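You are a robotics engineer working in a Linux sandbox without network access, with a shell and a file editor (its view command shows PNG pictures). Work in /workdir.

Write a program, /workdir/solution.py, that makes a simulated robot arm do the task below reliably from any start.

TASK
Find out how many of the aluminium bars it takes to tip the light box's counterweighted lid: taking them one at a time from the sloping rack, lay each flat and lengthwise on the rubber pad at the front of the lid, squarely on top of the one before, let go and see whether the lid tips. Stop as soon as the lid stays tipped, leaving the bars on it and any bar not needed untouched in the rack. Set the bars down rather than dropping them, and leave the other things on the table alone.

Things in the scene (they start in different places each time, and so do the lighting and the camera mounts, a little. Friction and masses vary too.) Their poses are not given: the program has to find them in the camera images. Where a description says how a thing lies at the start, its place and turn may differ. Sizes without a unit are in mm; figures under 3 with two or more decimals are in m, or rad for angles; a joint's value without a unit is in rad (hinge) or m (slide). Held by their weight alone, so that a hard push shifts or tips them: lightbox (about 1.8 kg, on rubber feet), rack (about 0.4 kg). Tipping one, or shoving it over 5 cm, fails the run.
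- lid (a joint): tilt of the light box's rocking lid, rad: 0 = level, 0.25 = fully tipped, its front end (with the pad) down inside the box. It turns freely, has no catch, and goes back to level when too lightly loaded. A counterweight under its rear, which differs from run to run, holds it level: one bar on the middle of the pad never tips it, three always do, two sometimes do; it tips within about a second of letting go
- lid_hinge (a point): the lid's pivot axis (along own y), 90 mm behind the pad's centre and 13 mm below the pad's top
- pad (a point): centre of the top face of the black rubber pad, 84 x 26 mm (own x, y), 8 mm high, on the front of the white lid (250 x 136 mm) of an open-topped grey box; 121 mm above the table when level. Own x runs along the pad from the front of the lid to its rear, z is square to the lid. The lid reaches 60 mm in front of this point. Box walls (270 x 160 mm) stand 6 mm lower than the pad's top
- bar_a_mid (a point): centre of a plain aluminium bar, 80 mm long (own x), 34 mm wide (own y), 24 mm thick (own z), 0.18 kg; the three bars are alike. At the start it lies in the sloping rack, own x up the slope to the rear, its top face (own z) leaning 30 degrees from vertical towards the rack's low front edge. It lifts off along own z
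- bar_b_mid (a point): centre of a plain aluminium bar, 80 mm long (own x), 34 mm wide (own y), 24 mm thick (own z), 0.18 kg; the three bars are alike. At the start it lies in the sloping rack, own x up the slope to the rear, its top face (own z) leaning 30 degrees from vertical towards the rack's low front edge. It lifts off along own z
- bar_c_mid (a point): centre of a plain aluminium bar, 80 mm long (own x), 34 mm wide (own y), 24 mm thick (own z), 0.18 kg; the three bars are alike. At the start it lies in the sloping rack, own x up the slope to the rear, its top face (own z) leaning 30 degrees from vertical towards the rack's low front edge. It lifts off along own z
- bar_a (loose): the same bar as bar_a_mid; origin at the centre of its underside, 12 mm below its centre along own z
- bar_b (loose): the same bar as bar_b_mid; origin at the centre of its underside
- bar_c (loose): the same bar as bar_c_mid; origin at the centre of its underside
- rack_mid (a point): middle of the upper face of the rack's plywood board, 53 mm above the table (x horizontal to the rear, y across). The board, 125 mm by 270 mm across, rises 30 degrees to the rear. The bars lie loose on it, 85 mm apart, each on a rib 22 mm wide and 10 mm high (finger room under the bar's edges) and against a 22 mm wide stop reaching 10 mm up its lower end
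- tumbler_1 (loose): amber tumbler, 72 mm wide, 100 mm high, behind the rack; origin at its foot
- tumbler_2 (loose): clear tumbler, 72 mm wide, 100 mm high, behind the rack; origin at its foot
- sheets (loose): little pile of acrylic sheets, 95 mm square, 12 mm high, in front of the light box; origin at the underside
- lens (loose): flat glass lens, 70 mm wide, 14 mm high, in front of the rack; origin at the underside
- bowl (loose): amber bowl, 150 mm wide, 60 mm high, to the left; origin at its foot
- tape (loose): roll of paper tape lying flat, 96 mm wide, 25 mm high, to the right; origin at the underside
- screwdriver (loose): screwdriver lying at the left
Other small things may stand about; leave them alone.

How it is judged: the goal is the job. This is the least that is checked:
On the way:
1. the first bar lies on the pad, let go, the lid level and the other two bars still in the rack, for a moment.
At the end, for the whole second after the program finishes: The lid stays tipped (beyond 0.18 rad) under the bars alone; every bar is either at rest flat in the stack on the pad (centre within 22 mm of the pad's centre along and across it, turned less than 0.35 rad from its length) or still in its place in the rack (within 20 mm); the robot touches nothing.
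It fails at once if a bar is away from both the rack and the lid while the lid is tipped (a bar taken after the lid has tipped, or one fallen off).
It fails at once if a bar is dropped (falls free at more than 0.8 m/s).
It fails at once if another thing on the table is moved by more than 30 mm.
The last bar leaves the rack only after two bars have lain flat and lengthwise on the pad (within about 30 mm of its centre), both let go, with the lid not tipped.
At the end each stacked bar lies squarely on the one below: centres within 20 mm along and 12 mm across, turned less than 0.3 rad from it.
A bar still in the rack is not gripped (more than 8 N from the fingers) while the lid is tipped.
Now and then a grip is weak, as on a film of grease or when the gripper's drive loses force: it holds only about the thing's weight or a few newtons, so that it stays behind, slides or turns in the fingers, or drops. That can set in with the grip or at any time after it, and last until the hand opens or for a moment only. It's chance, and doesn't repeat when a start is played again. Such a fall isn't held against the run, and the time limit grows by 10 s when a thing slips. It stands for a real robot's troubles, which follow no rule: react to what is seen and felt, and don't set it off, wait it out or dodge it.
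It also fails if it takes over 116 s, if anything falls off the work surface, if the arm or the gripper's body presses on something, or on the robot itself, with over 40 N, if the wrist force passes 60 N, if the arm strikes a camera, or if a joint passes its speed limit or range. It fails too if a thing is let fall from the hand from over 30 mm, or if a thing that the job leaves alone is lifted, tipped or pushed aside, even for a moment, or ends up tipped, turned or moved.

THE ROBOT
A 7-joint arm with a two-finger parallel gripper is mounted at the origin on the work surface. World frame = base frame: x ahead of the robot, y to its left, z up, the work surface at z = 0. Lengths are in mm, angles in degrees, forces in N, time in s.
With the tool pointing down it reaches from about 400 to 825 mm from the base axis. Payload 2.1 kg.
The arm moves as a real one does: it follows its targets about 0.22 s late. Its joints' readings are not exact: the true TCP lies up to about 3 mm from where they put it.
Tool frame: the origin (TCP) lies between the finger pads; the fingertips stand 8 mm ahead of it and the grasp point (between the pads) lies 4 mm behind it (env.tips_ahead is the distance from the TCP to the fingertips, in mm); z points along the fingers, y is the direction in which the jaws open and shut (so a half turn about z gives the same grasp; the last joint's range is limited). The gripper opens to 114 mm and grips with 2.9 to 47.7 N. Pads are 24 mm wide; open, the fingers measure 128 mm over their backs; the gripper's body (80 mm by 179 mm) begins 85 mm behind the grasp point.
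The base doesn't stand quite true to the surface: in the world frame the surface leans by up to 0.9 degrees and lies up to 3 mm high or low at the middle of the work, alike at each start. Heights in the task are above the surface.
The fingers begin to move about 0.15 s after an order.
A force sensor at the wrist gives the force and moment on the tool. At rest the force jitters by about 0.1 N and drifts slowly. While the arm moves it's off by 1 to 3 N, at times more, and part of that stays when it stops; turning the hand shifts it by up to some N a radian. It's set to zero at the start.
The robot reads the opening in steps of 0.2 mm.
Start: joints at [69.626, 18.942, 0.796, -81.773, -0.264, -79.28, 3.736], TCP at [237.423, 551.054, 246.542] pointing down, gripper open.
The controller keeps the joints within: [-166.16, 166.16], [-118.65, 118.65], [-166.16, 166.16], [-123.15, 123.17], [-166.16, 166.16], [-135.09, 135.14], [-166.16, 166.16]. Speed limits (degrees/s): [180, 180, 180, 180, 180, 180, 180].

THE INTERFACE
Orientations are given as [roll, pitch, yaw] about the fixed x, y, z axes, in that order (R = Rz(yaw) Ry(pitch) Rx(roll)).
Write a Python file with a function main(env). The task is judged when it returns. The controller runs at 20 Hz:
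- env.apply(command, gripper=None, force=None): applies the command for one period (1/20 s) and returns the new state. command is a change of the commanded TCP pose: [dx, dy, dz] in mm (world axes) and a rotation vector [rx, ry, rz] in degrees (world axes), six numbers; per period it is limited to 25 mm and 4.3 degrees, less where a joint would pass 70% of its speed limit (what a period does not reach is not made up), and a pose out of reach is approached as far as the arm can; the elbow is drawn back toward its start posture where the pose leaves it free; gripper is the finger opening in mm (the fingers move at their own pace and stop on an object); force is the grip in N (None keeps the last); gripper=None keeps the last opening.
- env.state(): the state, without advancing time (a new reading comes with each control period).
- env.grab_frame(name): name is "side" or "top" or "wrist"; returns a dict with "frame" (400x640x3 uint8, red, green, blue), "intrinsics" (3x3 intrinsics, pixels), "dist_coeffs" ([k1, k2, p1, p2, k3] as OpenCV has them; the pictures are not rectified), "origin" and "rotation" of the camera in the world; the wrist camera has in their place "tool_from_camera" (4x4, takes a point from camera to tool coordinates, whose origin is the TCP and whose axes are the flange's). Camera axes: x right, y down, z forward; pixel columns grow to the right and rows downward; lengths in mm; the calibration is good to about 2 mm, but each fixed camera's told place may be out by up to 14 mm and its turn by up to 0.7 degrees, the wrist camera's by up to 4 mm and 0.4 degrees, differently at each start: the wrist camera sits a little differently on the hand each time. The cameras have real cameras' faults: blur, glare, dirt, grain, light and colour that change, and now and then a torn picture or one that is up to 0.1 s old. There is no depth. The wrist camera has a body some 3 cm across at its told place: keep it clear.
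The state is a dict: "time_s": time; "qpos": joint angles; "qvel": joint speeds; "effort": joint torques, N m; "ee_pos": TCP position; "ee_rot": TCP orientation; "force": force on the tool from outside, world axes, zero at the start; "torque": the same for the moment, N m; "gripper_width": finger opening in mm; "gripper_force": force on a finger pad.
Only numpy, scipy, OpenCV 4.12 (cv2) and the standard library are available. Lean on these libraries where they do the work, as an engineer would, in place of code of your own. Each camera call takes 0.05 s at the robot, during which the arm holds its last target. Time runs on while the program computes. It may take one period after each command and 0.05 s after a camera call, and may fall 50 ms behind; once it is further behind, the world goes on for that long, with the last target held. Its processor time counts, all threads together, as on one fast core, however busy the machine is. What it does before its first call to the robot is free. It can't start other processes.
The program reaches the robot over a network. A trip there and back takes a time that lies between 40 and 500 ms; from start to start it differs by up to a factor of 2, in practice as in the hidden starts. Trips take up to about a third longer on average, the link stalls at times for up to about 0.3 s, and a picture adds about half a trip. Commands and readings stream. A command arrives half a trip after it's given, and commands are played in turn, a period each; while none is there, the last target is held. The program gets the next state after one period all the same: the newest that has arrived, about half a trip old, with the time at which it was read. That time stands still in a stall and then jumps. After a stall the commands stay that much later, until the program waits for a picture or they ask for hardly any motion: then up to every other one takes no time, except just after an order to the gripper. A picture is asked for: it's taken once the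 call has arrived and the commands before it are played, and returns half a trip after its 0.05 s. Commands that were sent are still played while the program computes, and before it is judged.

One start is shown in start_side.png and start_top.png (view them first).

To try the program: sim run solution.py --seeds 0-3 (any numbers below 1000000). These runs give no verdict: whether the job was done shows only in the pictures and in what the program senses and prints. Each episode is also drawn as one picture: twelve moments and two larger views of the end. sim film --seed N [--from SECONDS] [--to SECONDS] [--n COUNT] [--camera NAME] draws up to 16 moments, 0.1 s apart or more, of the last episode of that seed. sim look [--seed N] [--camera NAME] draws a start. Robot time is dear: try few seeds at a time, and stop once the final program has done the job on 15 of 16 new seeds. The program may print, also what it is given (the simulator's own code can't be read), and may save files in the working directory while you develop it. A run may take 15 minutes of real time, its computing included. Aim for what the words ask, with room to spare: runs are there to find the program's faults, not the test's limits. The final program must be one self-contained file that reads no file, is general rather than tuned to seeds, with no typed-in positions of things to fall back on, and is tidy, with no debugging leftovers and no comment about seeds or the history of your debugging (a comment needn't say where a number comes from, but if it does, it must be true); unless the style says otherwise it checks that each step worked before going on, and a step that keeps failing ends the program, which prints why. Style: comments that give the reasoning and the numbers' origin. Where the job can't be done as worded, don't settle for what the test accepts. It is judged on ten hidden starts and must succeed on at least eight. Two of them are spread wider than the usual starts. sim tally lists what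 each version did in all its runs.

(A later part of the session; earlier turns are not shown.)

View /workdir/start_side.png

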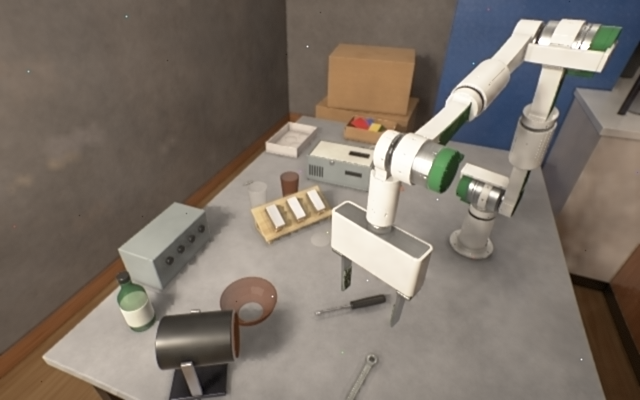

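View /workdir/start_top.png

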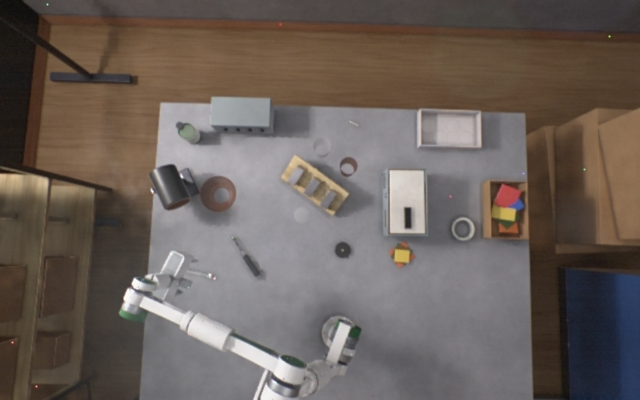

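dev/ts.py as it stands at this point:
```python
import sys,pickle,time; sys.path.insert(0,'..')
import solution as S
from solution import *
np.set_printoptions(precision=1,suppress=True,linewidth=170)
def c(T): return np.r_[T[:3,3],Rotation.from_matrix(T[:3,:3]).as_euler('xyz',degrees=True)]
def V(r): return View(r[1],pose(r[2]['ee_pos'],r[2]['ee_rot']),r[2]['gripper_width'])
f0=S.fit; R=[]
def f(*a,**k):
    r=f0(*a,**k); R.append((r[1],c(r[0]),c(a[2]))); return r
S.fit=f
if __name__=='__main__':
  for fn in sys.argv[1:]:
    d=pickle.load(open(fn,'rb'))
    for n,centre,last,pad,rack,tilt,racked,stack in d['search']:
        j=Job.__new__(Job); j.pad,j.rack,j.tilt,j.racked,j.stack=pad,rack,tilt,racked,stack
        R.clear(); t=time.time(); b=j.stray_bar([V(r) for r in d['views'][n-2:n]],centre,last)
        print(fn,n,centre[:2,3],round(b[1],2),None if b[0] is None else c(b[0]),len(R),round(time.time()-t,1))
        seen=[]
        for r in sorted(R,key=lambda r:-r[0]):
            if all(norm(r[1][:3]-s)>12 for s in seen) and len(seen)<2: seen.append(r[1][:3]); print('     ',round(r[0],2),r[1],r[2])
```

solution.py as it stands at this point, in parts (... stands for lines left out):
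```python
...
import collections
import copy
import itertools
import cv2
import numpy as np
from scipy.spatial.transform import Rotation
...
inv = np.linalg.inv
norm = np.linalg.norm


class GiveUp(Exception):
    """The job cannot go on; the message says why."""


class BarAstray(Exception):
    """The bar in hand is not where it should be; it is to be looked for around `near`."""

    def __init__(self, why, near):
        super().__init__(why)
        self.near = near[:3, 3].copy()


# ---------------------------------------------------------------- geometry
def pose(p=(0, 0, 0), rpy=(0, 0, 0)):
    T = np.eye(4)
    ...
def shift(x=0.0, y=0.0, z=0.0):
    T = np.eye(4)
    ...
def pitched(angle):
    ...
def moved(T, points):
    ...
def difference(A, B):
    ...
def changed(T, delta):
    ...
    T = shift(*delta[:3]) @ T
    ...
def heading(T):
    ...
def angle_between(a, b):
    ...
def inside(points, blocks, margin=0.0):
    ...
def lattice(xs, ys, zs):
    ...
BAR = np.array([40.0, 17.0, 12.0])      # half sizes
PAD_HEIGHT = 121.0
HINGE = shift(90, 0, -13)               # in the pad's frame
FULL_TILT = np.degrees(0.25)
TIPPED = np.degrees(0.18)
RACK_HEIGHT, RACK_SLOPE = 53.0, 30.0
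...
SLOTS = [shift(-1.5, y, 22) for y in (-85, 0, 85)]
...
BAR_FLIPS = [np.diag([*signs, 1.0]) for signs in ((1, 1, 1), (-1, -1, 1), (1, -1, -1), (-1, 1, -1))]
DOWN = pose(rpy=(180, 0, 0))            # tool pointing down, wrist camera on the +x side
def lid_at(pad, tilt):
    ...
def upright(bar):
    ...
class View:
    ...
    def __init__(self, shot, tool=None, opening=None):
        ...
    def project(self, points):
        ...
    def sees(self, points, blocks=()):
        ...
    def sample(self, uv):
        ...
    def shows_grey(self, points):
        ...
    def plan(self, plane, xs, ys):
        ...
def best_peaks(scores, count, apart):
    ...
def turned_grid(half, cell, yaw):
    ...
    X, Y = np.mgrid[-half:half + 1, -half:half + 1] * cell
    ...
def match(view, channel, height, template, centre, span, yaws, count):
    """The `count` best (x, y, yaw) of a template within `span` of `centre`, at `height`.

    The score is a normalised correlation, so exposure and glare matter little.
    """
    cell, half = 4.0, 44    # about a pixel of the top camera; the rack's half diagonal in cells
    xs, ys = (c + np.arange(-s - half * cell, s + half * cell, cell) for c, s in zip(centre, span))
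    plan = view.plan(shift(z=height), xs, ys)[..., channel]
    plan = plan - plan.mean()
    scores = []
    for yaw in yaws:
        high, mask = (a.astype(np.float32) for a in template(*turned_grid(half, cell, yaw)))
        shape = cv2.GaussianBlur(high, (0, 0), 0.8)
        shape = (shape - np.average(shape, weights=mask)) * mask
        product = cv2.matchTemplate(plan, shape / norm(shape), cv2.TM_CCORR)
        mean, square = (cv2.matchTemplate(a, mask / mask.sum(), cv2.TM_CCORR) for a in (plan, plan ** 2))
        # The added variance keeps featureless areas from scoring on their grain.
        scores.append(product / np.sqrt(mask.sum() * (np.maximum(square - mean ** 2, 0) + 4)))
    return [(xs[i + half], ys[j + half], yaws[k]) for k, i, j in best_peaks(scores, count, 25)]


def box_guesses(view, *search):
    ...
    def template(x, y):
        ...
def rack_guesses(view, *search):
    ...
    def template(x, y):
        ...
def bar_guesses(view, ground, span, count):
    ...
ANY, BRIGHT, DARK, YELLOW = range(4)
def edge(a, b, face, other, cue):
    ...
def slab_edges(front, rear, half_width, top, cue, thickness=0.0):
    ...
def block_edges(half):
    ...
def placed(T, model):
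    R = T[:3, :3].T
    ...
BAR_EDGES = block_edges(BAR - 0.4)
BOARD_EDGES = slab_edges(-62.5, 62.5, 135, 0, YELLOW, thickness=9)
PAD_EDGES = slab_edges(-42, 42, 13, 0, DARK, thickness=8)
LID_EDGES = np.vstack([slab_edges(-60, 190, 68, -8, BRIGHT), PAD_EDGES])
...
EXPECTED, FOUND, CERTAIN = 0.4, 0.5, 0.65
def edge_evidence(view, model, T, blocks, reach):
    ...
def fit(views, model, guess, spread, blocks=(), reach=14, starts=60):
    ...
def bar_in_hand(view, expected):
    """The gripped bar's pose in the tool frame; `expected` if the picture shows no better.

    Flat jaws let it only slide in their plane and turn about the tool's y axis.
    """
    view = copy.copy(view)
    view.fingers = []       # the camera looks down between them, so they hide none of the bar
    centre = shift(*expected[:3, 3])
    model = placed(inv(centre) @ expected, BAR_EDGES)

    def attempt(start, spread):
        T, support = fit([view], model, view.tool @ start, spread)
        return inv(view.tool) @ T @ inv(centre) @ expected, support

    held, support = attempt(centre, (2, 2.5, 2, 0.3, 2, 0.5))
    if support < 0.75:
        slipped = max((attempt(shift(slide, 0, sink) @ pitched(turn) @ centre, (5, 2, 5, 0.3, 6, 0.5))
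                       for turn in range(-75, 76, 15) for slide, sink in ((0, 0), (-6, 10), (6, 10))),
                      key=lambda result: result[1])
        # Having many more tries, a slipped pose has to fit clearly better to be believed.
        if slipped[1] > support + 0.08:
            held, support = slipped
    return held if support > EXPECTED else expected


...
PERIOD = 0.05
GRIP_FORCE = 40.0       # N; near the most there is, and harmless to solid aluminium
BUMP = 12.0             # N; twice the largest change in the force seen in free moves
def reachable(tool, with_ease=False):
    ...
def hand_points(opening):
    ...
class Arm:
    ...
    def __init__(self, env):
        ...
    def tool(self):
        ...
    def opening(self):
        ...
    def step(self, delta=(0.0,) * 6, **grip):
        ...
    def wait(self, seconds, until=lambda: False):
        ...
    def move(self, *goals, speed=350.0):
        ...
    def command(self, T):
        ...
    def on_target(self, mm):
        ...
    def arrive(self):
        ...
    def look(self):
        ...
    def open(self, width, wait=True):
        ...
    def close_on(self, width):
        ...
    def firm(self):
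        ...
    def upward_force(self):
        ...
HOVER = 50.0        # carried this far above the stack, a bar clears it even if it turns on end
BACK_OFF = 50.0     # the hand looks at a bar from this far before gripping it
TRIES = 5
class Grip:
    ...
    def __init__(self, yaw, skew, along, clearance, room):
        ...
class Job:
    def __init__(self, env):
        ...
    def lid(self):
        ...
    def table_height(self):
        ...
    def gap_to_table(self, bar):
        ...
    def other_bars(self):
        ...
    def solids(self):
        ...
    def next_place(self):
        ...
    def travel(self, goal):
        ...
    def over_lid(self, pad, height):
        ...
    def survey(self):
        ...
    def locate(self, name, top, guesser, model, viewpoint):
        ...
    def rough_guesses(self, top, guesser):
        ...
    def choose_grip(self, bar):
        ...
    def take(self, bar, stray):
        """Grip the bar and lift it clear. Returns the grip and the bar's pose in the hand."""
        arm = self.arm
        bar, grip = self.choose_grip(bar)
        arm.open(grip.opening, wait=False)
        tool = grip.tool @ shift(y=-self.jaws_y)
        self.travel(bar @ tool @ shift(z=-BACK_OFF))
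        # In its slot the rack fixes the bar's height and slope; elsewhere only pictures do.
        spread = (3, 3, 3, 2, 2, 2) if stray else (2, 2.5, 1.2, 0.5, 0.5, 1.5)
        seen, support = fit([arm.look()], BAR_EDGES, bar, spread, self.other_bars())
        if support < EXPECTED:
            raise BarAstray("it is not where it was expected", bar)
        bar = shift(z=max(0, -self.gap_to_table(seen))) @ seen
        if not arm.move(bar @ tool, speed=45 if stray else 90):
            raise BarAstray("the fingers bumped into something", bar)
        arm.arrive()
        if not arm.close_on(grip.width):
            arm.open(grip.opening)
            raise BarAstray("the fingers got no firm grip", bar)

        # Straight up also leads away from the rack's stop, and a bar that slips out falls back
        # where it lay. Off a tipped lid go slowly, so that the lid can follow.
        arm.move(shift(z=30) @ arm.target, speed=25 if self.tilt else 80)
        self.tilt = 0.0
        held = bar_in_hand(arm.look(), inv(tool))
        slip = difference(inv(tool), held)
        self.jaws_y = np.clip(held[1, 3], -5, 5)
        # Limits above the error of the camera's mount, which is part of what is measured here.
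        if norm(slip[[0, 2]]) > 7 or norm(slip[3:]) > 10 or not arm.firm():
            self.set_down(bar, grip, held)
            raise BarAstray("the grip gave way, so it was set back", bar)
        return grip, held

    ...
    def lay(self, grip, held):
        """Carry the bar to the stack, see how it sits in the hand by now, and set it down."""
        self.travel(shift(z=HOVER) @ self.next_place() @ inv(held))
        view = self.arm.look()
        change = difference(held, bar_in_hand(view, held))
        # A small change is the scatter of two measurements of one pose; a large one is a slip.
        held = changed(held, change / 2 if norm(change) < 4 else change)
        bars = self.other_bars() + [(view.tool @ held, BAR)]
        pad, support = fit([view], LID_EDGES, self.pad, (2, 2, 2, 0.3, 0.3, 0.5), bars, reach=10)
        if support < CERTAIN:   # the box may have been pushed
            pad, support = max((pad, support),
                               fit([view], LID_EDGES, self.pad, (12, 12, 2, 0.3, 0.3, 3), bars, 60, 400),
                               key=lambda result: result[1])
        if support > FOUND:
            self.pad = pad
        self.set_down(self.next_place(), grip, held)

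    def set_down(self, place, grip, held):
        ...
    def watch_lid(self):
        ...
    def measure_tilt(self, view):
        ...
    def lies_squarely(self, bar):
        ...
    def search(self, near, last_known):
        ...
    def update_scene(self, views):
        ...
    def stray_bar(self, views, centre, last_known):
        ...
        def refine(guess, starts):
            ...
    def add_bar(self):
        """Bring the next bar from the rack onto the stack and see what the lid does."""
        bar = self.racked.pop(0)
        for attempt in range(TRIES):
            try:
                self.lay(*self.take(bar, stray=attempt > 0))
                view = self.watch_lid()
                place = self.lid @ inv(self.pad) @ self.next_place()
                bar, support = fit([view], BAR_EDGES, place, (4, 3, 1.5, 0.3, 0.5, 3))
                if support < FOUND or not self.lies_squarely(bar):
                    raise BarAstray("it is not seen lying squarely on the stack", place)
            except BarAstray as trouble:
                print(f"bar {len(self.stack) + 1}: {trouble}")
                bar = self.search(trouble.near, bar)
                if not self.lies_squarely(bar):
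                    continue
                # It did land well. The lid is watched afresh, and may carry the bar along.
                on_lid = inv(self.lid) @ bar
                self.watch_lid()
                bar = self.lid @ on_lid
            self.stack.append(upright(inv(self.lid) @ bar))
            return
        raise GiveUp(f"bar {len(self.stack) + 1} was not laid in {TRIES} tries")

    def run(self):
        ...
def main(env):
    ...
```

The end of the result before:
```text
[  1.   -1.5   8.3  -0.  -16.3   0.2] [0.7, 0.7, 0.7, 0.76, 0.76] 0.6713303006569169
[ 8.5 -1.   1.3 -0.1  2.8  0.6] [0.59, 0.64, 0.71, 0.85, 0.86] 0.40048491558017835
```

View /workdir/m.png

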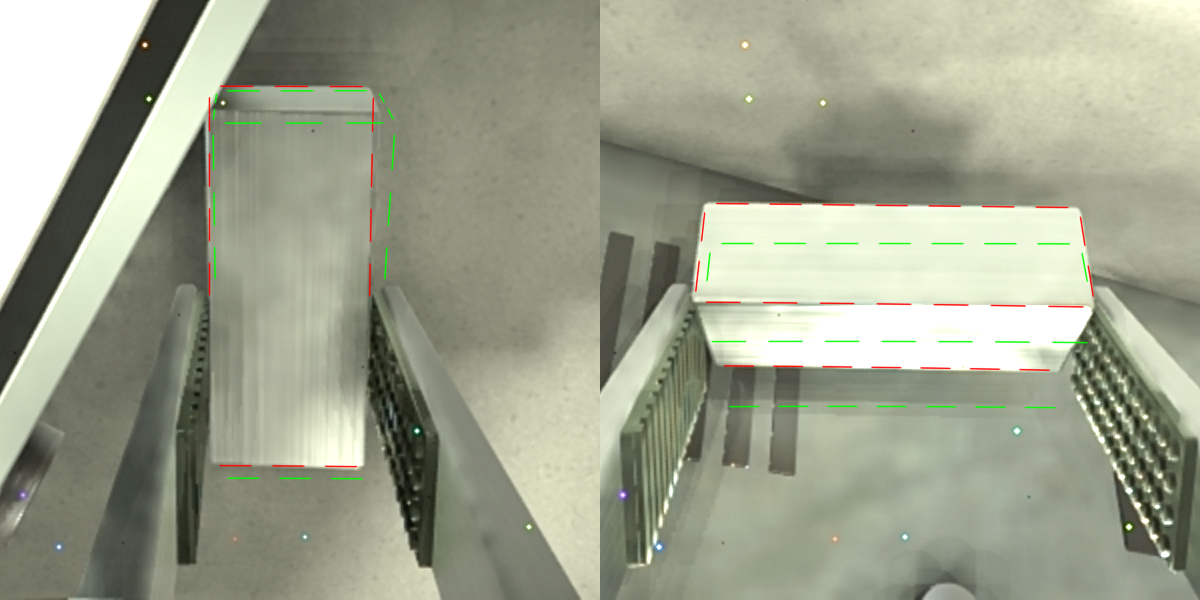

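```bash
cd /workdir; python3 - <<'E'
s=open('solution.py').read()
def R(a,b):
    global s
    assert s.count(a)==1,(s.count(a),a); s=s.replace(a,b)
R("    if support < 0.75:\n","    if support < CERTAIN:\n")
R("slipped[1] > support + 0.08","slipped[1] > support + 0.15")
R('''class BarAstray(Exception):
    """The bar in hand is not where it should be; it is to be looked for around `near`."""
''','''class Regrip(Exception):
    """The grip was no good, but the bar still lies where it was taken from."""


class BarAstray(Exception):
    """The bar is not where it should be; it is to be looked for around `near`."""
''')
R('''            raise BarAstray("the fingers got no firm grip", bar)
''','''            raise Regrip("the fingers got no firm grip")
''')
R('''        # Limits above the error of the camera's mount, which is part of what is measured here.
        if norm(slip[[0, 2]]) > 7 or norm(slip[3:]) > 10 or not arm.firm():
            self.set_down(bar, grip, held)
            raise BarAstray("the grip gave way, so it was set back", bar)
''','''        # Limits above the errors in what is measured here: that of the camera's mount, and for a
        # stray bar that of the pose in which it was seen.
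        mm, degrees = (12, 20) if stray else (7, 10)
        if norm(slip[[0, 2]]) > mm or norm(slip[3:]) > degrees or not arm.firm():
            self.set_down(bar, grip, held)
            raise Regrip("the grip gave way, so it was set back")
''')
R('''        spread = (3, 3, 3, 2, 2, 2) if stray else (2, 2.5, 1.2, 0.5, 0.5, 1.5)
        seen, support = fit([arm.look()], BAR_EDGES, bar, spread, self.other_bars())
''','''        spread = (4, 4, 4, 3, 3, 3) if stray else (2, 2.5, 1.2, 0.5, 0.5, 1.5)
        seen, support = fit([arm.look()], BAR_EDGES, bar, spread, self.other_bars(), 24, 150)
''')
R('''            except BarAstray as trouble:
''','''            except Regrip as trouble:
                print(f"bar {len(self.stack) + 1}: {trouble}")
                continue
            except BarAstray as trouble:
''')
R('''        arm.open(grip.opening, wait=False)
        tool = grip.tool @ shift(y=-self.jaws_y)
''','''        tool = grip.tool @ shift(y=-self.jaws_y)
        arm.open(grip.opening, wait=False)
''')
R('''                if not self.lies_squarely(bar):
                    continue
''','''                if not self.lies_squarely(bar):
                    continue
''')
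open('solution.py','w').write(s)
E
cd dev; cat > th3.py <<'E'
from ts import *
import glob
for fn in sorted(glob.glob('rec/*.pkl')):
    o=[]
    for r in pickle.load(open(fn,'rb'))['views']:
        if r[0]=='wrist' and abs(r[2]['gripper_width']-34)<1:
            v=V(r); v.fingers=[]; best=0
            for sk in (15,21,30):
                e=inv(Grip(0,sk,0,5,16).tool); cen=shift(*e[:3,3])
                best=max(best,f0([v],placed(inv(cen)@e,BAR_EDGES),v.tool@cen,(2,2.5,2,.3,2,.5))[1])
            o.append(round(best,2))
    print(fn,o)
E
python3 th3.py; cd ..; sed -n '/^class Arm/,$p' solution.py
```

```text
rec/r_100667.pkl [0.86, 0.79, 0.85, 0.79]
rec/r_376236.pkl [0.75, 0.72, 0.75, 0.72, 0.74, 0.69, 0.74, 0.67]
rec/r_657367.pkl [0.46, 0.4, 0.27, 0.77, 0.76, 0.79, 0.76]
rec/r_701844.pkl [0.69, 0.76, 0.72, 0.72, 0.69, 0.71]
rec/r_771175.pkl [0.83, 0.84, 0.84, 0.8]
rec/r_853627.pkl [0.8, 0.73, 0.81, 0.8, 0.71]
rec/r_86002.pkl [0.73, 0.75, 0.67, 0.75]
rec/r_875586.pkl [0.54, 0.38, 0.35]
rec/r_88724.pkl [0.76, 0.49, 0.7, 0.74, 0.63]
rec/r_929050.pkl [0.76]
rec/r_963068.pkl [0.74, 0.4]
class Arm:
    """Commands are changes of a target that cannot be read back, so a copy of it is kept here."""

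    def __init__(self, env):
        self.env = env
        self.state = env.state()
        self.target = self.tool
        self.gripped = None     # width of the bar between the fingers, if there is one
        self.trail = collections.deque(maxlen=5)    # the last quarter second of TCP positions

    @property
    def tool(self):
        return pose(self.state["ee_pos"], self.state["ee_rot"])

    @property
    def opening(self):
        return self.state["gripper_width"]

    def step(self, delta=(0.0,) * 6, **grip):
        self.state = self.env.apply(list(delta), **grip)
        self.trail.append(self.state["ee_pos"])
        # The fingers keep pressing, so they close on the place of a bar that fell a moment ago.
        if self.gripped and self.opening < self.gripped - 6:
            self.gripped = None
            raise BarAstray("it slipped out of the fingers", shift(*self.trail[0]))

    def wait(self, seconds, until=lambda: False):
        for _ in range(round(seconds / PERIOD)):
            if until():
                return True
            self.step()
        return until()

    def move(self, *goals, speed=350.0):
        """Ease through the goals, each leg starting in the last quarter of the one before.

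        Returns False, having taken the pressure off, if the hand bumps into something.
        """
        origin, force, legs, begin = self.target, self.state["force"], [], 0.0
        for a, b in zip((origin, *goals), goals):
            delta = difference(a, b)
            length, turn = norm(delta[:3]), norm(delta[3:])
            # An eased leg peaks at 1.5 times its mean speed. 60 degrees/s keeps the joints under
            # the controller's cap, and 700 mm/s^2 adds only 7% to the load on the grip.
            seconds = max(1.5 * length / speed, 1.5 * turn / 60, np.sqrt(6 * length / 700), 0.2)
            legs.append((begin, seconds, delta))
            begin += 0.75 * seconds
        end = max(start + seconds for start, seconds, _ in legs)
        for t in np.arange(PERIOD, end + PERIOD, PERIOD):
            T = origin
            for start, seconds, delta in legs:
                u = np.clip((t - start) / seconds, 0, 1)
                T = changed(T, delta * u * u * (3 - 2 * u))
            self.command(T)
            if norm(np.subtract(self.state["force"], force)) > BUMP:
                retreat = difference(self.target, self.tool)
                for _ in range(6):
                    self.command(changed(self.target, retreat / 6))
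                return False
        return True

    def command(self, T):
        delta, self.target = difference(self.target, T), T
        self.step(delta)

    def on_target(self, mm):
        off = difference(self.tool, self.target)
        return norm(off[:3]) < mm and norm(off[3:]) < mm / 2

    def arrive(self):
        """Wait until the readings show the target reached, making up for commands cut short."""
        for _ in range(3):
            if self.wait(2.5, lambda: self.on_target(1.8)):
                return
            if norm(self.state["force"]) > BUMP / 2:    # held up by a contact: don't push on
                return
            goal, self.target = self.target, self.tool
            self.move(goal, speed=100)
        raise GiveUp(f"the arm does not reach {self.target[:3, 3].round()}")

    def look(self):
        """A wrist picture with the arm at rest, so that a stale or torn one does no harm."""
        self.wait(0.55)     # over twice the arm's lag
        shot = self.env.grab_frame("wrist")
        self.state = self.env.state()
        if not self.on_target(3):
            self.arrive()
            self.wait(0.2)
            shot = self.env.grab_frame("wrist")
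            self.state = self.env.state()
        self.step()
        return View(shot, self.tool, self.opening)

    def open(self, width, wait=True):
        self.gripped = None
        self.step(gripper=width)
        if wait and not self.wait(3, lambda: self.opening > width - 4):
            raise GiveUp("the gripper does not open")

    def close_on(self, width):
        """Close the fingers; returns whether they now press firmly on something that wide."""
        self.step(gripper=0, force=GRIP_FORCE)
        self.wait(2, lambda: self.firm() or self.opening < width - 6)
        self.wait(0.15)
        if self.firm() and abs(self.opening - width) < 3:
            self.gripped = width
        return bool(self.gripped)

    def firm(self):
        return self.state["gripper_force"] > GRIP_FORCE / 2

    def upward_force(self):
        """The mean of a few readings, as one alone jitters by a tenth of a bar's weight."""
        readings = []
        for _ in range(4):
            self.step()
            readings.append(self.state["force"][2])
        return np.mean(readings)


# ---------------------------------------------------------------- the job

HOVER = 50.0        # carried this far above the stack, a bar clears it even if it turns on end
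BACK_OFF = 50.0     # the hand looks at a bar from this far before gripping it
TRIES = 5


class Grip:
    """A way to hold a bar: jaws across it (yaw 0) or on its ends (yaw 90 or -90).

    `skew` leans the hand within the plane of the jaws. The tool's axis passes just over the
    centre of mass, so that gravity hardly twists the bar, unless it is moved `along` the bar. The
    fingertips' lowest corners stay `clearance` above the bar's underside. Open, the fingers stand
    `room` from each side of it.
    """

    def __init__(self, yaw, skew, along, clearance, room):
        tips = clearance - BAR[2] + 12 * abs(np.sin(np.radians(skew)))      # pads are 24 mm wide
        depth = (3 - tips) / np.cos(np.radians(skew))
        self.tool = pose((along, 0, 3), (0, skew, yaw)) @ shift(z=8 - depth) @ DOWN     # in the bar's frame
        self.width = 2 * BAR[0 if yaw else 1]
        self.opening = self.width + 2 * room


class Job:
    def __init__(self, env):
        self.env = env
        self.arm = Arm(env)
        self.pad = self.rack = None     # the pad's pose is that with the lid level
        self.tilt = 0.0
        self.racked = []                # bars not yet taken
        self.stack = []                 # bars laid, in the pad's frame
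        self.jaws_y = 0.0               # where the camera sees the jaws' middle: its mount's error

    # ---- what is known of the scene

    @property
    def lid(self):
        return lid_at(self.pad, self.tilt)

    @property
    def table_height(self):
        return (self.pad[2, 3] - PAD_HEIGHT + self.rack[2, 3] - RACK_HEIGHT) / 2

    def gap_to_table(self, bar):
        return bar[2, 3] - abs(bar[2, :3]) @ BAR - self.table_height

    def other_bars(self):
        return [(T, BAR) for T in self.racked + [self.lid @ T for T in self.stack]]

    def solids(self):
        """Blocks for everything that neither the hand nor a bar can be inside."""
        walls = [(self.pad @ shift(65, y, -63), (135, 3, 57)) for y in (-77, 77)]
        walls += [(self.pad @ shift(x, 0, -63), (3, 80, 57)) for x in (-67, 197)]
        ribs = [(self.rack @ slot @ shift(z=-17), (46, 11, 5)) for slot in SLOTS]
        ribs += [(self.rack @ slot @ shift(-47, 0, -12), (7, 11, 10)) for slot in SLOTS]    # the stops
        # The tumblers are not located; the whole strip behind the rack is kept clear.
        tumblers = self.rack @ pitched(RACK_SLOPE) @ shift(x=150), (50, 130, 50)
        return [(shift(z=self.table_height - 100), (2000, 2000, 100)),
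                (self.lid @ shift(65, 0, -38), (125, 68, 30)), (self.lid @ shift(z=-4), (42, 13, 4)),
                (self.rack @ shift(z=-15), (62.5, 135, 15)), tumblers, *walls, *ribs, *self.other_bars()]

    def next_place(self):
        """Where the next bar goes: between the pad's middle and the middle of the bar below."""
        below = self.stack[-1] if self.stack else np.eye(4)
        height = BAR[2] * (2 * len(self.stack) + 1)
        return self.pad @ pose((*below[:2, 3] / 2, height), (0, 0, heading(below) / 2))

    def travel(self, goal):
        """Go to `goal` over the top of everything: up, across, down."""
        for extra, speed in ((0, 350), (30, 100)):      # after a bump, higher and slower
            height = max(self.next_place()[2, 3] + HOVER, goal[2, 3]) + extra
            corners = [shift(z=height - T[2, 3]) @ T for T in (self.arm.target, goal) if T[2, 3] < height - 3]
            if self.arm.move(*corners, goal, speed=speed):
                return
        raise GiveUp("the hand keeps bumping into something on its way")

    def over_lid(self, pad, height):
        """A pose that shows the lid and the stack, leaning as the hand does when it lays a bar."""
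        return pad @ shift(z=height) @ pitched(15) @ DOWN

    # ---- finding the box and the rack

    def survey(self):
        arm = self.arm
        # The first move brings the arm onto the controller's target, from which it starts a few
        # mm off; once it has settled, the readings give that target.
        arm.move(shift(z=50) @ arm.target)
        top = View(self.env.grab_frame("top"))
        arm.wait(0.8)
        arm.target = arm.tool

        self.pad, _ = self.locate("light box", top, box_guesses, LID_EDGES,
                                  lambda pad: self.over_lid(pad @ shift(x=10), 110))
        self.rack, view = self.locate("rack", top, rack_guesses, BOARD_EDGES,
                                      lambda rack: rack @ pitched(RACK_SLOPE) @ shift(-10, 0, 170) @ DOWN)
        # Nearest to the box first, so that no bar is carried over another.
        slots = sorted((self.rack @ slot for slot in SLOTS), key=lambda T: norm((T - self.pad)[:2, 3]))
        self.racked = [fit([view], BAR_EDGES, T, (1, 3, 1, 0.2, 0.2, 1))[0] for T in slots]

    def locate(self, name, top, guesser, model, viewpoint):
        """Try rough guesses until the wrist camera confirms one. Returns the pose and the view."""
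        for guess in self.rough_guesses(top, guesser):
            if not reachable(viewpoint(guess)):
                continue
            self.arm.move(viewpoint(guess))
            for _ in range(2):
                view = self.arm.look()
                # The top camera's mount and turn put its guess up to about 35 mm off.
                near, = guesser(view, guess[:2, 3], (48, 48), heading(guess) + np.arange(-12, 13, 3), 1)
                bars = [(near @ slot, BAR) for slot in SLOTS] if model is BOARD_EDGES else []
                T, support = fit([view], model, near, (5, 5, 4, 0.6, 0.6, 2), bars, reach=20, starts=120)
                if support > FOUND:
                    return T, view
        raise GiveUp(f"the {name} was not found")

    def rough_guesses(self, top, guesser):
        """From the top camera over the arm's reach; then, should glare blind it, from the wrist."""
        yaws = np.arange(-60, 61, 6)    # both things have their front towards the robot
        yield from guesser(top, (580, 0), (220, 460), yaws, 2)
        for azimuth in (25, 0, -25):
            self.arm.move(pose(rpy=(0, 0, azimuth)) @ shift(600, 0, 380) @ DOWN)
            view = self.arm.look()
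            yield from guesser(view, view.tool[:2, 3], (200, 240), yaws, 1)

    # ---- taking a bar

    def choose_grip(self, bar):
        """A grip that suits both the bar as it lies and the stack. Returns (bar, grip).

        The hand leans part of the rack's 30 degrees at each end: leaning all of it at a near
        rack would fold the elbow past its limit. A bar that has fallen on its narrow side is
        held by the ends, leaning one way to take it and the other way to lay it flat.
        """
        # Down on the table there may be small things close by, so the fingers open no more than needed.
        rooms = (9,) if self.gap_to_table(bar) < 10 else (16, 9)
        options = []
        for flip, yaw, skew in itertools.product(BAR_FLIPS, (0, 90, -90), range(-48, 49, 3)):
            lean = angle_between((bar @ flip @ pose(rpy=(0, skew, yaw)))[:3, 2], (0, 0, 1))
            if lean < 50:
                cost = abs(skew - 15) + 0.7 * lean + abs(yaw) / 2
                # Best is a deep, central grip from wide open (16 mm a side, in the 51 mm between
                # bars); the others fit into tighter places.
                for along, clearance, room in itertools.product((0,) if yaw else (0, -14, 14), (5, 8), rooms):
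                    options.append((cost + 2 * abs(along) + 3 * clearance - room,
                                    flip, (yaw, skew, along, clearance, room)))
        options.sort(key=lambda option: option[0])
        # The table does not give way like the lid and the rack, so it gets a wider berth.
        solids = self.solids() + [(shift(z=self.table_height), (2000, 2000, 5))]
        place = self.next_place()
        for with_ease, (_, flip, choice) in itertools.product((True, False), options):
            grip = Grip(*choice)
            take, lay = bar @ flip @ grip.tool, place @ grip.tool
            above = take @ shift(z=-BACK_OFF)
            if not all(reachable(T, with_ease) for T in (take, above, lay, shift(z=HOVER) @ lay)):
                continue
            halfway = changed(shift(z=60) @ take, difference(take, lay) / 2)
            hand = np.vstack([moved(T, hand_points(grip.opening)) for T in (take, above, lay)])
            if reachable(halfway) and not inside(hand, solids, 1.5 if with_ease else -1):
                return bar @ flip, grip
        raise GiveUp("the bar lies where the hand cannot get at it")

    def take(self, bar, stray):
        """Grip the bar and lift it clear. Returns the grip and the bar's pose in the hand."""
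        arm = self.arm
        bar, grip = self.choose_grip(bar)
        tool = grip.tool @ shift(y=-self.jaws_y)
        arm.open(grip.opening, wait=False)
        self.travel(bar @ tool @ shift(z=-BACK_OFF))
        # In its slot the rack fixes the bar's height and slope; elsewhere only pictures do.
        spread = (4, 4, 4, 3, 3, 3) if stray else (2, 2.5, 1.2, 0.5, 0.5, 1.5)
        seen, support = fit([arm.look()], BAR_EDGES, bar, spread, self.other_bars(), 24, 150)
        if support < EXPECTED:
            raise BarAstray("it is not where it was expected", bar)
        bar = shift(z=max(0, -self.gap_to_table(seen))) @ seen
        if not arm.move(bar @ tool, speed=45 if stray else 90):
            raise BarAstray("the fingers bumped into something", bar)
        arm.arrive()
        if not arm.close_on(grip.width):
            arm.open(grip.opening)
            raise Regrip("the fingers got no firm grip")

        # Straight up also leads away from the rack's stop, and a bar that slips out falls back
        # where it lay. Off a tipped lid go slowly, so that the lid can follow.
        arm.move(shift(z=30) @ arm.target, speed=25 if self.tilt else 80)
        self.tilt = 0.0
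        held = bar_in_hand(arm.look(), inv(tool))
        slip = difference(inv(tool), held)
        self.jaws_y = np.clip(held[1, 3], -5, 5)
        # Limits above the errors in what is measured here: that of the camera's mount, and for a
        # stray bar that of the pose in which it was seen.
        mm, degrees = (12, 20) if stray else (7, 10)
        if norm(slip[[0, 2]]) > mm or norm(slip[3:]) > degrees or not arm.firm():
            self.set_down(bar, grip, held)
            raise Regrip("the grip gave way, so it was set back")
        return grip, held

    # ---- laying it down

    def lay(self, grip, held):
        """Carry the bar to the stack, see how it sits in the hand by now, and set it down."""
        self.travel(shift(z=HOVER) @ self.next_place() @ inv(held))
        view = self.arm.look()
        change = difference(held, bar_in_hand(view, held))
        # A small change is the scatter of two measurements of one pose; a large one is a slip.
        held = changed(held, change / 2 if norm(change) < 4 else change)
        bars = self.other_bars() + [(view.tool @ held, BAR)]
        pad, support = fit([view], LID_EDGES, self.pad, (2, 2, 2, 0.3, 0.3, 0.5), bars, reach=10)
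        if support < CERTAIN:   # the box may have been pushed
            pad, support = max((pad, support),
                               fit([view], LID_EDGES, self.pad, (12, 12, 2, 0.3, 0.3, 3), bars, 60, 400),
                               key=lambda result: result[1])
        if support > FOUND:
            self.pad = pad
        self.set_down(self.next_place(), grip, held)

    def set_down(self, place, grip, held):
        """Lower the bar onto `place` and let go, allowing for how it sits in the hand."""
        arm = self.arm
        up = max((side * axis for axis in place[:3, :3].T for side in (-1, 1)), key=lambda axis: axis[2])
        planned = place @ grip.tool
        # Undo any turn in the fingers. If the arm can't do all of it, stand the bar on its low
        # edge, from which it settles flat.
        correction = difference(planned, place @ inv(held))
        for share in (1, 0.7, 0.4, 0):
            tool = changed(planned, share * correction)
            bar = tool @ held
            lift = (abs(up @ bar[:3, :3]) - abs(up @ place[:3, :3])) @ BAR
            tool[:3, 3] += place[:3, 3] - bar[:3, 3] + lift * up
            if reachable(tool) and not inside(moved(tool, hand_points(grip.opening)), self.solids(), -2):
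                break
        if norm(difference(arm.target, tool)[3:]) > 5:
            arm.move(shift(z=35) @ tool, speed=60)
            arm.arrive()

        # The lid may give way under a fraction of a newton, so a touch can't be relied on: go to
        # just over the height seen, then a little further while the bar's 1.8 N still hang on the hand.
        hanging = arm.upward_force()
        if arm.move(shift(z=0.7) @ tool, speed=60):
            arm.arrive()
            for _ in range(3):
                if arm.upward_force() > hanging + 0.7:
                    break
                arm.move(shift(z=-1.5) @ arm.target)
                arm.wait(0.5)
        arm.open(grip.opening)

    # ---- checking

    def watch_lid(self):
        """Draw back and look until the lid has come to rest. Returns the last view."""
        arm = self.arm
        height = BAR[2] * (2 * len(self.stack) + 1) + 55
        arm.move(shift(z=35) @ arm.target, self.over_lid(self.pad, height), speed=150)
        # The lid tips within about a second of letting go; the first picture comes later than
        # that, and a second one, most of a second on, has to show the same.
        before = None
        for _ in range(6):
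            view = arm.look()
            tilt = self.measure_tilt(view)
            if None not in (tilt, before) and abs(tilt - before) < 1.5:
                self.tilt = tilt
                return view
            before = tilt
        raise GiveUp("the lid's tilt could not be made out")

    def measure_tilt(self, view):
        """The lid's tilt, or None if its edges are not seen clearly."""
        model, results = placed(inv(HINGE), LID_EDGES), []
        for tilt in np.linspace(0, FULL_TILT, 6):
            lid = lid_at(self.pad, tilt)
            bars = [(lid @ T, BAR) for T in (*self.stack, inv(self.pad) @ self.next_place())]
            results.append(fit([view], model, lid @ HINGE, (1.5, 1.5, 1.5, 0.3, 1.5, 0.4), bars, 10, 20))
        hinge, support = max(results, key=lambda result: result[1])
        if support < FOUND:
            return None
        tilt = np.degrees(np.arcsin((inv(self.pad) @ hinge)[2, 0]))
        return tilt if tilt > 1.2 else 0.0      # level, within the scatter of the fit

    def lies_squarely(self, bar):
        """Whether a bar lies on the stack within half the task's limits."""
        off = upright(inv(self.lid) @ bar)
        level = (inv(self.pad) @ self.next_place())[2, 3]
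        below = self.stack[-1] if self.stack else np.eye(4)
        return (abs(off[2, 3] - level) < 7 and angle_between(off[:3, 2], (0, 0, 1)) < 8
                and (abs(off[:2, 3]) < (11, 8)).all() and (abs(off - below)[:2, 3] < (11, 6)).all()
                and abs(heading(off)) < 10 and abs(heading(off) - heading(below)) < 9)

    def search(self, near, last_known):
        """Find a stray bar on the table, the rack, the lid or the stack, from two sides."""
        arm = self.arm
        arm.move(shift(z=25) @ arm.target, speed=100)
        arm.open(114, wait=False)
        height = max(self.next_place()[2, 3] + HOVER, 190)
        azimuth = np.degrees(np.arctan2(near[1], near[0]))
        best, best_support = None, 0.55     # the box's rim and shadows can reach 0.5
        # Things slide off the rack towards the robot, so that side is searched second.
        for outward, across in ((0, 0), (-100, 0), (0, 130), (0, -130), (100, 0)):
            centre = pose((*near[:2], 0), (0, 0, azimuth)) @ shift(outward, across)
            views = []
            for side in (-40, 40):
                # 30 mm back, as the fingers hide the near part of the picture.
                viewpoint = centre @ shift(-30, side, height) @ DOWN
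                viewpoint = viewpoint @ shift(x=max(0, 400 - norm(viewpoint[:2, 3])))
                if reachable(viewpoint):
                    self.travel(viewpoint)
                    views.append(arm.look())
            if len(views) == 2:
                self.update_scene(views)
                bar, support = self.stray_bar(views, centre, last_known)
                if support > best_support:
                    best, best_support = bar, support
            if best_support > CERTAIN:
                break
        if best is None:
            raise GiveUp("a bar was lost and could not be found again")
        return best

    def update_scene(self, views):
        """A falling bar may have tipped the lid or nudged the rack."""
        tilt = self.measure_tilt(views[-1])
        if tilt is not None:
            self.tilt = tilt
        rack, support = fit(views, BOARD_EDGES, self.rack, (4, 4, 1, 0.2, 0.2, 2), self.other_bars())
        if support > CERTAIN:
            self.racked = [rack @ inv(self.rack) @ T for T in self.racked]
            self.rack = rack

    def stray_bar(self, views, centre, last_known):
        """The best-fitting (pose, support) of a bar that is none of the known ones."""
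        place = self.lid @ inv(self.pad) @ self.next_place()
        guesses = [last_known, place]
        for view in views:
            guesses += bar_guesses(view, shift(z=self.table_height) @ centre, 170, 3)
            for ground, span in ((self.rack @ shift(z=6), 130), (self.lid @ shift(40, 0, -5), 110),
                                 (place @ shift(z=-BAR[2]), 40)):
                if norm((ground - centre)[:2, 3]) < span + 130:
                    guesses += bar_guesses(view, ground, span, 2)

        # The ribs, the other bars and the pad have much the same outline as the stray bar. They
        # are ruled out because a bar that fitted them would have its core inside something, or
        # would hide a pad that is in fact seen whole. The acrylic sheets are ruled out by colour.
        taken = self.solids()
        if not self.stack and any(
                fit([view], PAD_EDGES, self.lid, (2, 2, 2, 0.3, 1, 0.5))[1] > 0.8 for view in views):
            taken.append((self.lid, (42, 17, 40)))
        core = lattice((-30, -15, 0, 15, 30), (-9, 0, 9), (-5, 5))
        blocks = self.other_bars() + [(self.lid @ shift(65, 0, -66), np.array([135, 80, 52]))]

        def refine(guess, starts):
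            bar, support = fit(views, BAR_EDGES, guess, (5, 5, 7, 10, 10, 5), blocks, starts=starts)
            # Depth from two views is only good to some mm; a bar that near the table is on it.
            gap = self.gap_to_table(bar)
            if -12 < gap < 6:
                ray = (views[0].T + views[1].T)[:3, 3] / 2 - bar[:3, 3]
                bar = shift(*(-gap / ray[2] * ray)) @ bar
            points = moved(bar, core)
            plausible = not inside(points, taken) and all(view.shows_grey(points) for view in views)
            return bar, support if plausible else 0.0

        results = [refine(T, 60) for T in guesses if not inside(moved(T, core), taken, -6)]
        # A leaning bar is further from its guess than one fit can go, so the best are fitted again.
        results = sorted(results, key=lambda result: -result[1])[:8]
        results += [refine(T, 150) for T, _ in results]
        return max(results, key=lambda result: result[1], default=(None, 0.0))

    # ---- the whole

    def add_bar(self):
        """Bring the next bar from the rack onto the stack and see what the lid does."""
        bar = self.racked.pop(0)
        for attempt in range(TRIES):
            try:
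                self.lay(*self.take(bar, stray=attempt > 0))
                view = self.watch_lid()
                place = self.lid @ inv(self.pad) @ self.next_place()
                bar, support = fit([view], BAR_EDGES, place, (4, 3, 1.5, 0.3, 0.5, 3))
                if support < FOUND or not self.lies_squarely(bar):
                    raise BarAstray("it is not seen lying squarely on the stack", place)
            except Regrip as trouble:
                print(f"bar {len(self.stack) + 1}: {trouble}")
                continue
            except BarAstray as trouble:
                print(f"bar {len(self.stack) + 1}: {trouble}")
                bar = self.search(trouble.near, bar)
                if not self.lies_squarely(bar):
                    continue
                # It did land well. The lid is watched afresh, and may carry the bar along.
                on_lid = inv(self.lid) @ bar
                self.watch_lid()
                bar = self.lid @ on_lid
            self.stack.append(upright(inv(self.lid) @ bar))
            return
        raise GiveUp(f"bar {len(self.stack) + 1} was not laid in {TRIES} tries")

    def run(self):
        self.survey()
        while self.racked:
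            self.add_bar()
            print(f"{len(self.stack)} on the pad, lid at {np.radians(self.tilt):.2f} rad")
            if self.tilt > TIPPED:
                print(f"It takes {len(self.stack)} bars to tip the lid.")
                return
        raise GiveUp("the lid has not tipped under all three bars")


def main(env):
    try:
        Job(env).run()
    except GiveUp as reason:
        print(f"Stopped: {reason}.")
```

```bash
cd /workdir; python3 - <<'E'
s=open('solution.py').read()
def R(a,b):
    global s
    assert s.count(a)==1,(s.count(a),a); s=s.replace(a,b)
R('''        arm.move(shift(z=25) @ arm.target, speed=100)
        arm.open(114, wait=False)
        height = max(self.next_place()[2, 3] + HOVER, 190)
''','''        height = max(self.next_place()[2, 3] + HOVER, 190)
        arm.move(shift(z=max(height - arm.target[2, 3], 10)) @ arm.target, speed=250)
        arm.open(114, wait=False)       # only now, clear of the box, and to free the view
''')
R("60 degrees/s keeps the joints under\n            # the controller's cap, and 700 mm/s^2 adds only 7% to the load on the grip.","60 degrees/s is a third of the\n            # joints' limit, and 700 mm/s^2 adds only 7% to the load on the grip.")
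R("within half the task's limits","within about half the task's limits")
R('''        # The lid may give way under a fraction of a newton, so a touch can't be relied on: go to
        # just over the height seen, then a little further while the bar's 1.8 N still hang on the hand.
''','''        # The lid may give way under a fraction of a newton, so a touch can't be relied on: go to
        # just over the height seen, then up to 4.5 mm on while the hand still bears the bar's 1.8 N.
''')
open('solution.py','w').write(s)
E
cat > dev/f4.py <<'E'
_rg=Job.rough_guesses
def rg(self,top,g):
    top.image[:]=250; return _rg(self,top,g)
Job.rough_guesses=rg
Job.run=lambda self:self.survey()
E
cat solution.py dev/wrap.py dev/f4.py > dev/d.py; sim run dev/d.py --seeds 22
```

```text
seed 22: ran (37.91 s)
  peaks (forces smoothed over 0.04 s; joint_speed as a share of its limit): {'wrist_N': 2.13, 'joint_speed': 0.31}
  printed:
    7.5 locate 0.01 [ 402.4 -508.7  120.6    0.    -0.   -48.2]
    8.5 locate 0.02 [ 399.7 -504.3  120.2    0.     0.   -47.7]
    10.4 locate 0.01 [ 311.2 -377.   120.5    0.    -0.   -48.1]
    11.4 locate 0.02 [ 308.1 -371.7  122.2   -0.     0.   -48.1]
    17.5 locate 0.09 [547.  173.4 124.9   0.    0.2   9.7]
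    18.5 locate 0.11 [560.  174.9 122.7   0.1   0.    8.3]
    23.2 locate 0.98 [580.3 -54.2 120.1   0.3   0.3   4.8]
    26.2 locate 0.0 [ 312.1 -503.8   53.    -0.   -30.   -48. ]
    27.2 locate 0.0 [ 311.7 -507.9   52.9    0.   -30.   -48.1]
    29.2 locate 0.0 [ 332.4 -408.3   53.1    0.   -30.   -57.1]
    30.1 locate 0.0 [ 332.1 -408.2   53.     0.   -30.   -57.1]
    36.4 locate 0.87 [402.1 282.7  52.7   0.2 -30.2  35.8]
    36.4 survey 0.8 [ 0.5  0.2 -0.8  0.1 -0.  -0.1]
    36.4 survey 0.84 [ 1.  -1.6 -0.3 -0.  -0.   0. ]
    36.4 survey 0.85 [ 0.7 -0.8 -0.6  0.  -0.  -0. ]
    qmax [ 70.  35.  42. 109.  16.  96.  19.]
    /workdir/dev/rec/r_759227.pkl
seed 22 drawn, picture: /workdir/pics/film_18_22.png
1 run
```

```bash
cd /workdir; python3 - <<'E'
s=open('solution.py').read()
def R(a,b):
    global s
    assert s.count(a)==1,(s.count(a),a); s=s.replace(a,b)
R('''    return [(xs[i + half], ys[j + half], yaws[k]) for k, i, j in best_peaks(scores, count, 25)]
''','''    # True matches score 0.6 even in strong glare; half of that is not worth a closer look.
    return [(xs[i + half], ys[j + half], yaws[k])
            for k, i, j in best_peaks(scores, count, 25) if scores[k][i, j] > 0.3]
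''')
R('"""The `count` best (x, y, yaw)','"""Up to `count` best (x, y, yaw)')
R('''                near, = guesser(view, guess[:2, 3], (48, 48), heading(guess) + np.arange(-12, 13, 3), 1)
                bars = [(near @ slot, BAR) for slot in SLOTS] if model is BOARD_EDGES else []
                T, support = fit([view], model, near, (5, 5, 4, 0.6, 0.6, 2), bars, reach=20, starts=120)
                if support > FOUND:
                    return T, view
''','''                for near in guesser(view, guess[:2, 3], (48, 48), heading(guess) + np.arange(-12, 13, 3), 1):
                    bars = [(near @ slot, BAR) for slot in SLOTS] if model is BOARD_EDGES else []
                    T, support = fit([view], model, near, (5, 5, 4, 0.6, 0.6, 2), bars, 20, 120)
                    if support > FOUND:
                        return T, view
''')
open('solution.py','w').write(s)
E
sim run solution.py --seeds 100-107
```

```text
seed 100: ran (40.88 s)
  peaks (forces smoothed over 0.04 s; joint_speed as a share of its limit): {'wrist_N': 3.5, 'joint_speed': 0.4}
  printed:
    1 on the pad, lid at 0.00 rad
    2 on the pad, lid at 0.25 rad
    It takes 2 bars to tip the lid.
seed 101: ran (61.98 s, 0.05 s of it while the program computed)
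  peaks (forces smoothed over 0.04 s; joint_speed as a share of its limit): {'wrist_N': 5.24, 'joint_speed': 0.34}
  printed:
    1 on the pad, lid at 0.00 rad
    2 on the pad, lid at 0.00 rad
    3 on the pad, lid at 0.25 rad
    It takes 3 bars to tip the lid.
seed 102: ran (42.64 s, 0.17 s of it while the program computed)
  peaks (forces smoothed over 0.04 s; joint_speed as a share of its limit): {'wrist_N': 4.19, 'joint_speed': 0.21}
  printed:
    1 on the pad, lid at 0.00 rad
    2 on the pad, lid at 0.25 rad
    It takes 2 bars to tip the lid.
seed 103: ran (59.76 s, 0.08 s of it while the program computed)
  peaks (forces smoothed over 0.04 s; joint_speed as a share of its limit): {'wrist_N': 4.94, 'joint_speed': 0.25}
  printed:
    1 on the pad, lid at 0.00 rad
    2 on the pad, lid at 0.00 rad
    3 on the pad, lid at 0.25 rad
    It takes 3 bars to tip the lid.
seed 104: ran (58.02 s, 0.08 s of it while the program computed)
  peaks (forces smoothed over 0.04 s; joint_speed as a share of its limit): {'wrist_N': 5.24, 'joint_speed': 0.23}
  printed:
    1 on the pad, lid at 0.00 rad
    2 on the pad, lid at 0.00 rad
    3 on the pad, lid at 0.25 rad
    It takes 3 bars to tip the lid.
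seed 105: ran (64.73 s, 0.05 s of it while the program computed)
  peaks (forces smoothed over 0.04 s; joint_speed as a share of its limit): {'wrist_N': 4.8, 'joint_speed': 0.34}
  printed:
    1 on the pad, lid at 0.00 rad
    2 on the pad, lid at 0.00 rad
    3 on the pad, lid at 0.26 rad
    It takes 3 bars to tip the lid.
seed 106: ran (45.26 s)
  peaks (forces smoothed over 0.04 s; joint_speed as a share of its limit): {'wrist_N': 4.06, 'joint_speed': 0.33}
  printed:
    1 on the pad, lid at 0.00 rad
    2 on the pad, lid at 0.25 rad
    It takes 2 bars to tip the lid.
seed 107: ran (42.66 s)
  peaks (forces smoothed over 0.04 s; joint_speed as a share of its limit): {'wrist_N': 4.22, 'joint_speed': 0.32}
  printed:
    1 on the pad, lid at 0.00 rad
    2 on the pad, lid at 0.25 rad
    It takes 2 bars to tip the lid.
seed 100 drawn, picture: /workdir/pics/film_26_100.png
seed 101 drawn, picture: /workdir/pics/film_26_101.png
seed 102 drawn, picture: /workdir/pics/film_26_102.png
seed 103 drawn, picture: /workdir/pics/film_26_103.png
seed 104 drawn, picture: /workdir/pics/film_26_104.png
seed 105 drawn, picture: /workdir/pics/film_26_105.png
seed 106 drawn, picture: /workdir/pics/film_26_106.png
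seed 107 drawn, picture: /workdir/pics/film_26_107.png
8 run
```

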